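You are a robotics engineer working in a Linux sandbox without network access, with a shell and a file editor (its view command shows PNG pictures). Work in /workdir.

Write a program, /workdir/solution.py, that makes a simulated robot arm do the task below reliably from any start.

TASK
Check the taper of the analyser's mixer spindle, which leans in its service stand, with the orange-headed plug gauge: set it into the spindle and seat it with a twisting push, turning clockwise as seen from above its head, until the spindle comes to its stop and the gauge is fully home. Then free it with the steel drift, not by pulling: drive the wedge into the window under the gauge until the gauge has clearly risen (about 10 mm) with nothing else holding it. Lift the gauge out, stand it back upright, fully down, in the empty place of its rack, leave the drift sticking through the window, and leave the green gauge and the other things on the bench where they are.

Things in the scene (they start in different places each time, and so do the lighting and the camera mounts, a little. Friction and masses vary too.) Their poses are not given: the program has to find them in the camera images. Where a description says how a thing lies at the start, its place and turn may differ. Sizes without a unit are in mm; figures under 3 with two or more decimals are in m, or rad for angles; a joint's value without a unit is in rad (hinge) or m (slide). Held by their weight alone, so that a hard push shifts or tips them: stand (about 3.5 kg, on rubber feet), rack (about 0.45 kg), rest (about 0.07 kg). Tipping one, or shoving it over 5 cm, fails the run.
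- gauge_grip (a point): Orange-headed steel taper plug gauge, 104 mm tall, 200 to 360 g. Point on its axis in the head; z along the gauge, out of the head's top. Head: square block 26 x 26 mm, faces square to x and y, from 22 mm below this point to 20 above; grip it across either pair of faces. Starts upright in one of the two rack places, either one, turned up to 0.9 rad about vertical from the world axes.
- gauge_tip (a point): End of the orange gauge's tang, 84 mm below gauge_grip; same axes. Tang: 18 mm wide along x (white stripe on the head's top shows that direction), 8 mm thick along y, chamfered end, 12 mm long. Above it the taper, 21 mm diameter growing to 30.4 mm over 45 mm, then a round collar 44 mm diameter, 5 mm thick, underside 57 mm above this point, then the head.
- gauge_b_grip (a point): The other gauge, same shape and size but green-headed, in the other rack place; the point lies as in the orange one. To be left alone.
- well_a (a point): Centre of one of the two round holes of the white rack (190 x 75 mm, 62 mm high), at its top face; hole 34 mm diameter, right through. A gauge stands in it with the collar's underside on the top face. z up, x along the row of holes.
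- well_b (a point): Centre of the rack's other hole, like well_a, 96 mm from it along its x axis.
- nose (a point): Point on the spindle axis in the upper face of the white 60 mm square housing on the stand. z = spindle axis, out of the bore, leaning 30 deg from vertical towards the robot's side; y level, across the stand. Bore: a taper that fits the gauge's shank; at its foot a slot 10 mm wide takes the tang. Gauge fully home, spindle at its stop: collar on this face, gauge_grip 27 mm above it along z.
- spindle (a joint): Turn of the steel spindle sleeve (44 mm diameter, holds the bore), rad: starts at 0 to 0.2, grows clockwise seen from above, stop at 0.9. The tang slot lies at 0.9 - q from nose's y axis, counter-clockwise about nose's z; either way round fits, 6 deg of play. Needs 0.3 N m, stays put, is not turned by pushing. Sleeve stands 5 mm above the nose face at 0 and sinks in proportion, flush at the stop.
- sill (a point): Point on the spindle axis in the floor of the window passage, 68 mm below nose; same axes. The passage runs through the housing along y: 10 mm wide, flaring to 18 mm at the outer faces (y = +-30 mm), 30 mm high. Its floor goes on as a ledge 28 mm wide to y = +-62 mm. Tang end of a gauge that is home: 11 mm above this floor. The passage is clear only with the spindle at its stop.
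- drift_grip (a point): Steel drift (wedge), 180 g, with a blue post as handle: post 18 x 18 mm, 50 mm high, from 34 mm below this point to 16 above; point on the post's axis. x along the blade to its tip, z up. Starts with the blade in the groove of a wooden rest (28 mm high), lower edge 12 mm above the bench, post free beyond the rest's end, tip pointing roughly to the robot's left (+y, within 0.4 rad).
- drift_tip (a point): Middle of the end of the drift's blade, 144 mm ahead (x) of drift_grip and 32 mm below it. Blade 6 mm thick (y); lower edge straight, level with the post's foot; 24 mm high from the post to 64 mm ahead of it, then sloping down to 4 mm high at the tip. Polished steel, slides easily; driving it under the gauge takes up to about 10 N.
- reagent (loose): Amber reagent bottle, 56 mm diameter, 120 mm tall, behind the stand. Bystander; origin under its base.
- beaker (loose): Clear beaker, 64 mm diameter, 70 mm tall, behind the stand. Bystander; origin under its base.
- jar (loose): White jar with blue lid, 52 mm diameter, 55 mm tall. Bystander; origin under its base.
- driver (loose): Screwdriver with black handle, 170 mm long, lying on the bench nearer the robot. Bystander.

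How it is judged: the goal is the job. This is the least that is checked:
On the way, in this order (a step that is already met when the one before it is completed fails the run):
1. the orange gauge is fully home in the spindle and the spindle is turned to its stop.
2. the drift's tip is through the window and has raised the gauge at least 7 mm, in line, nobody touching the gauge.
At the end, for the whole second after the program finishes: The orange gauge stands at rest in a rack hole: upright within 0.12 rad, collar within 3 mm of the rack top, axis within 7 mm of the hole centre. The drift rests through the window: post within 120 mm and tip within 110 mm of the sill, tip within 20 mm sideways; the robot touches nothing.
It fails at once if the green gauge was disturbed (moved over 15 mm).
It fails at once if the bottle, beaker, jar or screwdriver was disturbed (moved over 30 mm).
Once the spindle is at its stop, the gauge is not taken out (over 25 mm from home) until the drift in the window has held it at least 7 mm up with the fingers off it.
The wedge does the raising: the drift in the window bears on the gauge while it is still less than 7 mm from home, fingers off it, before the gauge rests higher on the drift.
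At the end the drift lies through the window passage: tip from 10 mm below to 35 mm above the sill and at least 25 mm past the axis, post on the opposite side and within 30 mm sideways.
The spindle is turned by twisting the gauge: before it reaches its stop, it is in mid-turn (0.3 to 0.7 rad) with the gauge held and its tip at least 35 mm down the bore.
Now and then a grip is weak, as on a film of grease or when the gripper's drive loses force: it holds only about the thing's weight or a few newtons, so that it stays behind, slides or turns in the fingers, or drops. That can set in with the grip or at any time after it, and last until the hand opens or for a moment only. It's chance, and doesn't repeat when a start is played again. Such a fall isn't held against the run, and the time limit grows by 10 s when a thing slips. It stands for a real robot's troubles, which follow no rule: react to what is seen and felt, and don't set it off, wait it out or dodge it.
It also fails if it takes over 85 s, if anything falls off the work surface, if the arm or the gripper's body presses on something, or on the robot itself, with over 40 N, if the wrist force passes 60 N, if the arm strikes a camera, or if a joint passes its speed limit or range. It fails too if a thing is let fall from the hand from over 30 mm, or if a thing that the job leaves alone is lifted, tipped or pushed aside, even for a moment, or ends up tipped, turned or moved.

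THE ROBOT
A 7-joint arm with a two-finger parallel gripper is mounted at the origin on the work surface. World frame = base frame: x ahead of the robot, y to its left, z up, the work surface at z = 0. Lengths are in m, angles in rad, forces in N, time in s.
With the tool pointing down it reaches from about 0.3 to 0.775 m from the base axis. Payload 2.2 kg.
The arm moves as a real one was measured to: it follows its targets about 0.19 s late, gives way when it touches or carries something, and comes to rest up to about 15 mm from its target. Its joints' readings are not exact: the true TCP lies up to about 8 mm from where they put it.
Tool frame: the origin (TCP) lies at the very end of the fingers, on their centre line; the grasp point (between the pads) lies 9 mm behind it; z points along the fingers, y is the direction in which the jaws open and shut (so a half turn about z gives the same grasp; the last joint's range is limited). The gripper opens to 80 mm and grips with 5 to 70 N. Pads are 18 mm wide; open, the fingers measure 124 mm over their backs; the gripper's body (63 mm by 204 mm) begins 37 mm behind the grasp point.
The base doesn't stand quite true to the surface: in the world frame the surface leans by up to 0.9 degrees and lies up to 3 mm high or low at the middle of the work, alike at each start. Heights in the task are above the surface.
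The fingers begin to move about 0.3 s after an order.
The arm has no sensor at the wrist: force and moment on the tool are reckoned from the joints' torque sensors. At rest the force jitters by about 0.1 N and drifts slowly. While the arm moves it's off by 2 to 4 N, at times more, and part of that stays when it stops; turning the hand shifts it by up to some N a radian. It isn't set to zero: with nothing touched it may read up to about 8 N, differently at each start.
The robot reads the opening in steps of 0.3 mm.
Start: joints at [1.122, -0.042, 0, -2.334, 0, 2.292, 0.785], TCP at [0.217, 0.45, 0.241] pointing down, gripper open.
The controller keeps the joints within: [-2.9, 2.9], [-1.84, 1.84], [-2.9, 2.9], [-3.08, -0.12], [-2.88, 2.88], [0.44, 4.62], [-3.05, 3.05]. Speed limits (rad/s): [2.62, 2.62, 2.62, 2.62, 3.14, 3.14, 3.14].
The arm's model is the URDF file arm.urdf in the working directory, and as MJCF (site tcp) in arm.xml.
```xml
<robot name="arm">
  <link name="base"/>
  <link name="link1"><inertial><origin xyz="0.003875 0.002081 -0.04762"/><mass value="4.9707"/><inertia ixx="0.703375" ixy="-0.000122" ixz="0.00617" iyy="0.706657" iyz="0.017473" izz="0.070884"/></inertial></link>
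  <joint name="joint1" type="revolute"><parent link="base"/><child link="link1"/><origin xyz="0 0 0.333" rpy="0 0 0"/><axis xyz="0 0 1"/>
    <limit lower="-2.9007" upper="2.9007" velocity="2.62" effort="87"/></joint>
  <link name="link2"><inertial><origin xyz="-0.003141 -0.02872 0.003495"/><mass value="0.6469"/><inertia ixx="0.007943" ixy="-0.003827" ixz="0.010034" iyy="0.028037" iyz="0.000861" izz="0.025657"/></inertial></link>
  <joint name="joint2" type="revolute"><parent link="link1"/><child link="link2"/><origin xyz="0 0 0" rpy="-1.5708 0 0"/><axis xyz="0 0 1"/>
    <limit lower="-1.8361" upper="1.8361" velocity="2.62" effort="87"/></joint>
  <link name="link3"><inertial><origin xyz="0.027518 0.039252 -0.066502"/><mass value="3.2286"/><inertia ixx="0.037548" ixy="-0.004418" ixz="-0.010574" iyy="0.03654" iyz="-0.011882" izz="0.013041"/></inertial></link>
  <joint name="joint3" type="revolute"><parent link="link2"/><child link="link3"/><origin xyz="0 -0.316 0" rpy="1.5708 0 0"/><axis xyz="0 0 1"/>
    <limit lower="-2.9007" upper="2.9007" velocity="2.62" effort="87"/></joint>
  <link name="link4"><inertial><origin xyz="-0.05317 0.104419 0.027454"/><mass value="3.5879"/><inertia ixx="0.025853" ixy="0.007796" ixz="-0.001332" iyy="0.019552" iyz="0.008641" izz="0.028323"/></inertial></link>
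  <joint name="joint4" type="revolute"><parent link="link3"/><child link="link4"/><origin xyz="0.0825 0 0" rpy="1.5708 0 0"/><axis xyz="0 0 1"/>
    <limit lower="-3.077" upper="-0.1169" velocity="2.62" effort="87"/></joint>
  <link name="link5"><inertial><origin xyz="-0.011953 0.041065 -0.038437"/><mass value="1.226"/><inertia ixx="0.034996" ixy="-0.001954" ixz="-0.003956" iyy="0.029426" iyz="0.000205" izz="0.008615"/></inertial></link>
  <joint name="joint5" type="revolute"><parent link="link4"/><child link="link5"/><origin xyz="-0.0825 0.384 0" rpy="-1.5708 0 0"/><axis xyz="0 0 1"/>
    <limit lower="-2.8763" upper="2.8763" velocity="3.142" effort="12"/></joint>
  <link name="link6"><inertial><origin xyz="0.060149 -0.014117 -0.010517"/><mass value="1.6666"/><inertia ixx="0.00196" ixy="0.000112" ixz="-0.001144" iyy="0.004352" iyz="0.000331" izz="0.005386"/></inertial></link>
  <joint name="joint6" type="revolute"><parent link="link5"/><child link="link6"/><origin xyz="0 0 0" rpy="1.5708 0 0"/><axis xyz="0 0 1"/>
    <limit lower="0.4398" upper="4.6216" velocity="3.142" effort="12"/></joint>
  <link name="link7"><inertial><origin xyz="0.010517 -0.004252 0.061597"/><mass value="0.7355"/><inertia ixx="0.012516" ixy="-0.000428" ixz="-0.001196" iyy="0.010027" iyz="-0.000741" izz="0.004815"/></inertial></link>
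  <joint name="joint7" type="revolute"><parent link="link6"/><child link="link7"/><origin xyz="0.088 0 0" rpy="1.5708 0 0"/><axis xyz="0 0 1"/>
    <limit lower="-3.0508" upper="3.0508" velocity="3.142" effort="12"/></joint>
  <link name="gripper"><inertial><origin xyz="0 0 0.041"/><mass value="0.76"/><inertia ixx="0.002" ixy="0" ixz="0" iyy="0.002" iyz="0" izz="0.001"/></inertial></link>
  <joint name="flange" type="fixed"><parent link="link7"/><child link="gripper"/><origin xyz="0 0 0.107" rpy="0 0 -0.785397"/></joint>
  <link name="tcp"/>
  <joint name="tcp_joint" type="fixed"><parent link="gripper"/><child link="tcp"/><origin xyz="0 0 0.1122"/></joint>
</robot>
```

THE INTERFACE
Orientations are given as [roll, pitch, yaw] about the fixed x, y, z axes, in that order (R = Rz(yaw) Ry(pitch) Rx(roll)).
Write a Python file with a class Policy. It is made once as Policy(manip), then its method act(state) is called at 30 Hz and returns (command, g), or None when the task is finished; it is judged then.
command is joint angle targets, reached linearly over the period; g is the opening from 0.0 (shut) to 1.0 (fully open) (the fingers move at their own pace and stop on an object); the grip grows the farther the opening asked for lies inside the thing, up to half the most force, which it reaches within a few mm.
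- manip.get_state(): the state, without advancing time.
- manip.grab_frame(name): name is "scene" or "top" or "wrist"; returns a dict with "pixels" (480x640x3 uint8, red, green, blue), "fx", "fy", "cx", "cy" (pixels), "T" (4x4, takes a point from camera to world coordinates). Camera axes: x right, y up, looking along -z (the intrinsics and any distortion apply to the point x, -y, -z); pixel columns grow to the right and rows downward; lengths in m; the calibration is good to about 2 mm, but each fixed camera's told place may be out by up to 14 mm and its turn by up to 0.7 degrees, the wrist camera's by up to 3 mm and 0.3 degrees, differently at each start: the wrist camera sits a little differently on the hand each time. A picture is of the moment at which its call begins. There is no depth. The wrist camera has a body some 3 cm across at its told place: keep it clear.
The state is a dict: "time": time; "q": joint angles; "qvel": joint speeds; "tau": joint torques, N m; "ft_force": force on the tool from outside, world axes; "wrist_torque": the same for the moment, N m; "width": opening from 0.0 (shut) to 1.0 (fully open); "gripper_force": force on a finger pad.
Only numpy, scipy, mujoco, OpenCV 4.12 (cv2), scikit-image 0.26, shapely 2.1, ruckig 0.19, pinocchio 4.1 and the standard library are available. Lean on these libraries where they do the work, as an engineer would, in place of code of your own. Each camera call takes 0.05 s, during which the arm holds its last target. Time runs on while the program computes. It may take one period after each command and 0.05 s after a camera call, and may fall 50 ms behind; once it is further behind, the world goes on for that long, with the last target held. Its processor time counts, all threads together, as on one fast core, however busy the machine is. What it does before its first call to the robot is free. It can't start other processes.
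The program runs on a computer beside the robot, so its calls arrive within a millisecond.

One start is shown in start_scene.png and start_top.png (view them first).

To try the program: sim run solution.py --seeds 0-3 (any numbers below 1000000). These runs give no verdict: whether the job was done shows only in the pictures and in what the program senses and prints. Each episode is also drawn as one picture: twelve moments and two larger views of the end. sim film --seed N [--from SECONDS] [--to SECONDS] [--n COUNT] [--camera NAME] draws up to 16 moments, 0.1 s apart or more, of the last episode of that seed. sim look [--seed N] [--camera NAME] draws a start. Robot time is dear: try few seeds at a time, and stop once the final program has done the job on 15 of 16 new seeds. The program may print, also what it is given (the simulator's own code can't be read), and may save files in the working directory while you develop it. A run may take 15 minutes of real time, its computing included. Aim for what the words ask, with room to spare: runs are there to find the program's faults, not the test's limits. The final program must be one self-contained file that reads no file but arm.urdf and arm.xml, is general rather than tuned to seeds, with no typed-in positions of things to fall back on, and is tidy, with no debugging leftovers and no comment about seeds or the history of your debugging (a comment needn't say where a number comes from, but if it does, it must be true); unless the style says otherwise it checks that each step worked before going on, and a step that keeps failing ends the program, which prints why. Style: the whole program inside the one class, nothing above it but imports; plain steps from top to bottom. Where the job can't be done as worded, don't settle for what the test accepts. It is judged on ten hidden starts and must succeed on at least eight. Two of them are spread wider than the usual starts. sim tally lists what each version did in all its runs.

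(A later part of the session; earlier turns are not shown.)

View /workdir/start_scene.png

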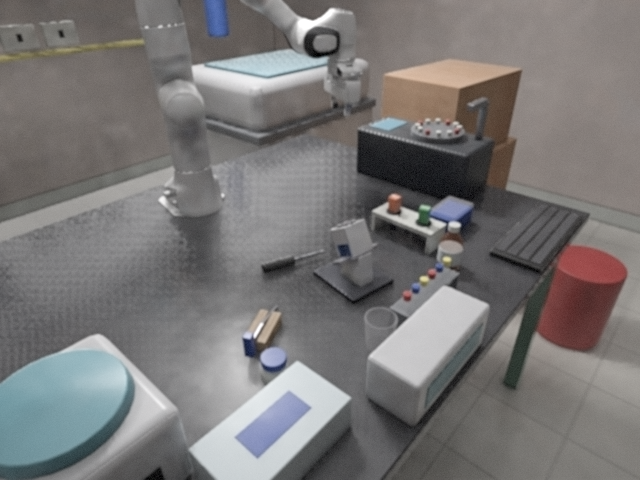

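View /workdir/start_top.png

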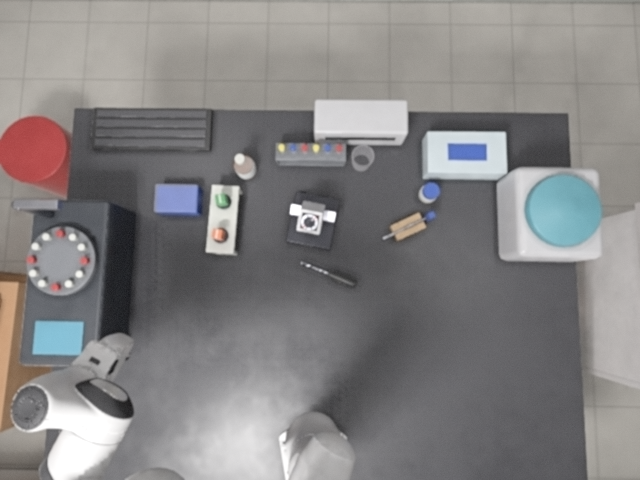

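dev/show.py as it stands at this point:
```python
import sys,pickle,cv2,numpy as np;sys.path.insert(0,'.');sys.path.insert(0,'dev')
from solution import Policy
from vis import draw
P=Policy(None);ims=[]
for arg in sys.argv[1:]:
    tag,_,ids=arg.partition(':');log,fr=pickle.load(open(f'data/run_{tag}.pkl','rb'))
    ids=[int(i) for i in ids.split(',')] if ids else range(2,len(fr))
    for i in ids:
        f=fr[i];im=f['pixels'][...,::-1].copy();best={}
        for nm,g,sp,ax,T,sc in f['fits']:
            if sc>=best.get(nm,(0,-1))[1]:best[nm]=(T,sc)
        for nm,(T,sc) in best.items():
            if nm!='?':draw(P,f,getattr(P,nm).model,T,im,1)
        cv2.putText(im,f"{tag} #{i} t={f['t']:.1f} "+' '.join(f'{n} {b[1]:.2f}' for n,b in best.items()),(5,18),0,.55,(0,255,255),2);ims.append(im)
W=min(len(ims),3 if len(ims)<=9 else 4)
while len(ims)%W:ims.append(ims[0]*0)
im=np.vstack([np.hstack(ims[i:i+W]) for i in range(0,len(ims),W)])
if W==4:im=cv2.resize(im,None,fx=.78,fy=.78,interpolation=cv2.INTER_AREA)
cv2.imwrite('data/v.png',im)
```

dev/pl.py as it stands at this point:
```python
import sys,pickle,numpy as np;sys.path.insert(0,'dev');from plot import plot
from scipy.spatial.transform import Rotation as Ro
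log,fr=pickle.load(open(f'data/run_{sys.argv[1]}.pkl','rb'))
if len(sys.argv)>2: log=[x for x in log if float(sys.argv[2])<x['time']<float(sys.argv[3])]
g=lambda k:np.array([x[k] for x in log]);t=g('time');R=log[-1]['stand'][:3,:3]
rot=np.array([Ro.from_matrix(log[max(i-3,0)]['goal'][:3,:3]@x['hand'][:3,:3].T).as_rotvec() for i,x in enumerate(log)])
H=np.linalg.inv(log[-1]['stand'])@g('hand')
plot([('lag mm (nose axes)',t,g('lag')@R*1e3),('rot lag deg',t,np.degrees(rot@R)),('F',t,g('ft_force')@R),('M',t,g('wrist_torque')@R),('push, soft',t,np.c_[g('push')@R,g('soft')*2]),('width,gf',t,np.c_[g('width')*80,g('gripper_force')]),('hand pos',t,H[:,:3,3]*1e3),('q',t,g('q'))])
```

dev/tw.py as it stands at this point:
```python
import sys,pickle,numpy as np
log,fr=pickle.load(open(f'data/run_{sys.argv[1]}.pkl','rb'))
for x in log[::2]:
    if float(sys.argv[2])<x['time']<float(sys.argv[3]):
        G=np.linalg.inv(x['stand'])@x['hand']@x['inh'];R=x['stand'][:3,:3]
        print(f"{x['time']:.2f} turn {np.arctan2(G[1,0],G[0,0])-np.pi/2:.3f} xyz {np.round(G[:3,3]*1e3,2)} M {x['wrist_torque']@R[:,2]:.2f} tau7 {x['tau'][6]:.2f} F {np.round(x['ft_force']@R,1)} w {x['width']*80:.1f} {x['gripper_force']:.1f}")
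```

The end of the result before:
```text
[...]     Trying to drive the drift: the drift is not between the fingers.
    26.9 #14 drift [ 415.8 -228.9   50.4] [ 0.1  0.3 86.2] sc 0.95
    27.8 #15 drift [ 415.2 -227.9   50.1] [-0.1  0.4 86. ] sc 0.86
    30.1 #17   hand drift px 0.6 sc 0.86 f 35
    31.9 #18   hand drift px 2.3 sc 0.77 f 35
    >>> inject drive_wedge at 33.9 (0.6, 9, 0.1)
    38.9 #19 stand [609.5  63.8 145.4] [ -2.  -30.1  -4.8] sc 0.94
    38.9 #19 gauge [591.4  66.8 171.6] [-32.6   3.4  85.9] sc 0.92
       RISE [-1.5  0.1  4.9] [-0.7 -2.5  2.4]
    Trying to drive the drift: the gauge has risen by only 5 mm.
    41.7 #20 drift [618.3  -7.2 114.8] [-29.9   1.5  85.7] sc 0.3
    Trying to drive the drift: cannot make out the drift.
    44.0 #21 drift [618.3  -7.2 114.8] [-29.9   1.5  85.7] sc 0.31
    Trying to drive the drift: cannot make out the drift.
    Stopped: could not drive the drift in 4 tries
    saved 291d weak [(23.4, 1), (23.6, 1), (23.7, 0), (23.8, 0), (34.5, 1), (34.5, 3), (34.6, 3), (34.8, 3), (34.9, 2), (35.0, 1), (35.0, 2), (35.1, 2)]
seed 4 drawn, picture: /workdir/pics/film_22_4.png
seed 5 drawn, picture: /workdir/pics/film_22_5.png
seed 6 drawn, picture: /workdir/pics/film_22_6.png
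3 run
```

```bash
cd /workdir; python3 dev/show.py e6f7:6,7,8,9,12,22,24,25 291d:19,20; cp data/v.png data/w.png; python3 dev/pl.py e6f7 10 38; python3 dev/tw.py e6f7 13 15.5 | cut -c1-110; python3 dev/tw.py e6f7 24 26| cut -c1-110
```

View /workdir/data/w.png

View /workdir/data/v.png

```text
13.05 turn 0.673 xyz [-1.29 -0.58 30.67] M 0.92 tau7 1.11 F [-3.9 -3.  11.3] w 25.5 35.0
13.12 turn 0.627 xyz [-1.22 -0.6  30.69] M 0.96 tau7 1.27 F [-4.1 -3.9 10.2] w 25.5 35.0
13.18 turn 0.573 xyz [-1.18 -0.75 30.7 ] M 0.95 tau7 1.27 F [-3.8 -3.9 11.3] w 25.5 35.0
13.25 turn 0.523 xyz [-1.21 -0.77 30.59] M 0.85 tau7 1.35 F [-2.4 -4.3  8.4] w 25.5 35.0
13.32 turn 0.472 xyz [-1.15 -0.82 30.31] M 0.70 tau7 1.19 F [-2.1 -3.8  9.2] w 25.5 35.0
13.38 turn 0.420 xyz [-1.13 -0.86 30.05] M 0.78 tau7 1.30 F [-2.8 -4.2  9.3] w 25.5 35.0
13.45 turn 0.367 xyz [-1.08 -0.91 29.78] M 0.81 tau7 1.35 F [-3.2 -4.3  9.9] w 25.5 35.0
13.52 turn 0.314 xyz [-1.05 -0.97 29.51] M 0.78 tau7 1.28 F [-3.6 -3.6 10. ] w 25.5 35.0
13.58 turn 0.261 xyz [-1.02 -1.04 29.25] M 0.59 tau7 1.08 F [-2.9 -3.4 10.3] w 25.5 35.0
13.65 turn 0.207 xyz [-0.99 -1.11 28.98] M 0.50 tau7 1.09 F [-2.5 -3.6 10.5] w 25.5 35.0
13.72 turn 0.154 xyz [-0.97 -1.18 28.72] M 0.58 tau7 1.21 F [-3.2 -4.  10. ] w 25.5 35.0
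13.78 turn 0.101 xyz [-0.95 -1.25 28.46] M 0.29 tau7 0.99 F [-1.9 -3.2  9.7] w 25.5 35.0
13.85 turn 0.047 xyz [-0.93 -1.32 28.2 ] M 0.24 tau7 1.00 F [-1.9 -3.9  9.8] w 25.5 35.0
13.92 turn -0.006 xyz [-0.91 -1.39 27.94] M 0.22 tau7 0.95 F [-2.  -3.7 10.7] w 25.5 35.0
13.98 turn -0.058 xyz [-0.88 -1.46 27.69] M 0.07 tau7 0.57 F [-1.8 -3.9 12.4] w 25.5 35.0
14.05 turn -0.094 xyz [-0.87 -1.48 27.53] M 0.05 tau7 0.65 F [-1.7 -4.3 11.4] w 25.5 35.0
14.12 turn -0.117 xyz [-0.86 -1.51 27.42] M 0.09 tau7 0.67 F [-1.9 -3.7 11.3] w 25.5 35.0
14.18 turn -0.135 xyz [-0.9  -1.54 27.34] M 0.11 tau7 0.74 F [-1.9 -3.6 10.4] w 25.5 35.0
14.25 turn -0.155 xyz [-0.88 -1.57 27.23] M 0.08 tau7 0.81 F [-1.7 -3.5 10.5] w 25.5 35.0
14.32 turn -0.175 xyz [-0.87 -1.59 27.14] M 0.08 tau7 0.85 F [-2.1 -3.7 10.2] w 25.5 35.0
14.38 turn -0.195 xyz [-0.84 -1.57 27.1 ] M 0.23 tau7 1.00 F [-2.7 -3.3 10.8] w 25.5 35.0
14.45 turn -0.213 xyz [-0.86 -1.45 27.13] M 0.31 tau7 1.04 F [-2.9 -3.8 10.9] w 25.5 35.0
14.52 turn -0.231 xyz [-0.83 -1.37 27.15] M 0.34 tau7 1.03 F [-2.7 -3.7 11.7] w 25.5 35.1
14.58 turn -0.248 xyz [-0.81 -1.26 27.17] M 0.49 tau7 1.29 F [-3.  -3.7 11.6] w 25.5 35.1
14.65 turn -0.266 xyz [-0.81 -1.21 27.18] M 0.52 tau7 1.32 F [-2.7 -3.7 11.5] w 25.5 35.1
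14.72 turn -0.283 xyz [-0.78 -1.22 27.2 ] M 0.58 tau7 1.35 F [-3.2 -4.7 12.2] w 25.5 35.1
14.78 turn -0.300 xyz [-0.77 -1.23 27.22] M 0.59 tau7 1.45 F [-2.9 -5.  12.8] w 25.5 35.2
14.85 turn -0.317 xyz [-0.74 -1.24 27.24] M 0.63 tau7 1.42 F [-2.9 -4.3 13.5] w 25.5 35.2
14.92 turn -0.334 xyz [-0.71 -1.24 27.25] M 0.64 tau7 1.43 F [-2.7 -4.7 13.7] w 25.5 35.2
14.98 turn -0.352 xyz [-0.61 -1.26 27.28] M 0.75 tau7 1.55 F [-3.4 -4.8 13.7] w 25.5 35.3
15.05 turn -0.369 xyz [-0.51 -1.28 27.31] M 0.76 tau7 1.46 F [-3.2 -5.  13.5] w 25.5 35.4
15.12 turn -0.387 xyz [-0.38 -1.31 27.31] M 0.82 tau7 1.61 F [-3.8 -5.1 13.1] w 25.9 35.5
15.18 turn -0.406 xyz [-0.21 -1.36 27.3 ] M 0.86 tau7 1.73 F [-2.6 -4.7 14.3] w 25.9 35.6
15.25 turn -0.424 xyz [ 0.04 -1.42 27.33] M 0.94 tau7 1.73 F [-4.2 -4.4 14. ] w 25.9 35.9
15.32 turn -0.443 xyz [ 0.27 -1.47 27.34] M 0.89 tau7 1.72 F [-3.5 -4.4 13.1] w 26.2 36.0
15.38 turn -0.462 xyz [ 0.42 -1.49 27.37] M 0.87 tau7 1.68 F [-3.5 -4.7 11.9] w 26.2 36.2
15.45 turn -0.450 xyz [ 0.53 -1.53 27.76] M 0.49 tau7 0.53 F [-2.2 -5.5 -1.4] w 26.2 35.7
24.03 turn -0.132 xyz [ 0.44 -2.22 23.85] M 0.32 tau7 0.04 F [-2.6 -3.7  4.4] w 25.5 35.0
24.10 turn -0.132 xyz [ 0.92 -2.3  23.45] M 0.40 tau7 0.07 F [-2.6 -4.   4.9] w 25.5 35.0
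24.17 turn -0.133 xyz [ 1.35 -2.36 23.03] M 0.44 tau7 0.12 F [-2.3 -4.3  5.7] w 25.5 35.0
24.23 turn -0.133 xyz [ 1.64 -2.54 22.97] M 0.37 tau7 0.40 F [-2.7 -3.6  2.2] w 25.5 35.0
24.30 turn -0.133 xyz [ 1.64 -2.53 22.97] M 0.39 tau7 0.37 F [-2.7 -3.7  2.6] w 25.5 35.0
24.37 turn -0.133 xyz [ 1.64 -2.54 22.97] M 0.38 tau7 0.40 F [-2.6 -3.8  2.4] w 25.5 35.0
24.43 turn -0.133 xyz [ 1.64 -2.54 22.97] M 0.39 tau7 0.37 F [-2.7 -3.6  2.5] w 25.5 35.0
24.50 turn -0.133 xyz [ 1.61 -2.51 22.96] M 0.40 tau7 0.40 F [-2.5 -3.7  2.8] w 25.5 35.0
24.57 turn -0.133 xyz [ 1.56 -2.47 22.93] M 0.39 tau7 0.39 F [-1.8 -4.1  3.2] w 25.5 35.0
24.63 turn -0.138 xyz [ 1.51 -2.43 22.9 ] M 0.47 tau7 0.98 F [-2.  -4.2  4.3] w 25.5 35.0
24.70 turn -0.156 xyz [ 1.45 -2.39 22.87] M 0.45 tau7 0.88 F [-1.8 -4.1  5. ] w 25.5 35.0
24.77 turn -0.175 xyz [ 1.4  -2.39 22.83] M 0.41 tau7 0.81 F [-1.2 -3.9  4.6] w 25.5 35.0
24.83 turn -0.192 xyz [ 1.38 -2.39 22.8 ] M 0.47 tau7 0.75 F [-1.1 -4.   3.9] w 25.5 35.0
24.90 turn -0.210 xyz [ 1.35 -2.38 22.78] M 0.52 tau7 0.83 F [-0.4 -4.1  3.9] w 25.5 35.0
24.97 turn -0.227 xyz [ 1.32 -2.4  22.75] M 0.59 tau7 0.97 F [-0.3 -3.8  3.7] w 25.5 35.0
25.03 turn -0.245 xyz [ 1.29 -2.41 22.72] M 0.56 tau7 0.92 F [ 0.3 -3.7  4.1] w 25.9 35.1
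25.10 turn -0.262 xyz [ 1.25 -2.41 22.69] M 0.56 tau7 0.85 F [ 0.7 -4.2  3.1] w 25.9 35.1
25.17 turn -0.280 xyz [ 1.21 -2.43 22.65] M 0.58 tau7 1.00 F [ 1.  -4.1  3. ] w 25.9 35.1
25.23 turn -0.298 xyz [ 1.18 -2.45 22.61] M 0.62 tau7 0.90 F [ 1.  -4.2  2.7] w 25.9 35.2
25.30 turn -0.317 xyz [ 1.14 -2.47 22.56] M 0.73 tau7 1.08 F [ 0.6 -4.   3.4] w 26.2 35.2
25.37 turn -0.336 xyz [ 1.12 -2.49 22.52] M 0.67 tau7 1.01 F [ 2.1 -3.6  3. ] w 26.2 35.1
25.43 turn -0.356 xyz [ 1.32 -2.58 22.5 ] M 0.66 tau7 1.01 F [ 2.1 -3.7  3.1] w 26.6 35.1
25.50 turn -0.375 xyz [ 1.54 -2.67 22.5 ] M 0.66 tau7 0.95 F [ 2.  -3.8  2.8] w 26.9 35.2
25.57 turn -0.395 xyz [ 1.77 -2.77 22.48] M 0.65 tau7 1.04 F [ 2.2 -3.9  3.4] w 27.2 35.2
25.63 turn -0.416 xyz [ 2.   -2.88 22.47] M 0.63 tau7 0.99 F [ 2.2 -3.8  3.6] w 27.2 35.2
25.70 turn -0.436 xyz [ 2.25 -3.   22.44] M 0.54 tau7 0.87 F [ 2.6 -3.4  3.5] w 27.6 35.2
25.77 turn -0.457 xyz [ 2.54 -3.15 22.4 ] M 0.58 tau7 0.91 F [ 2.8 -3.8  2.9] w 27.9 35.2
25.83 turn -0.477 xyz [ 2.9  -3.33 22.34] M 0.54 tau7 0.89 F [ 2.9 -4.1  3. ] w 27.9 35.2
25.90 turn -0.491 xyz [ 3.42 -3.45 22.33] M 0.44 tau7 -0.76 F [ 2.2 -5.  -0.2] w 28.3 35.2
25.97 turn -0.465 xyz [ 3.97 -3.57 22.57] M 0.39 tau7 0.15 F [ 4.5 -4.9 -5.2] w 27.6 35.2
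```

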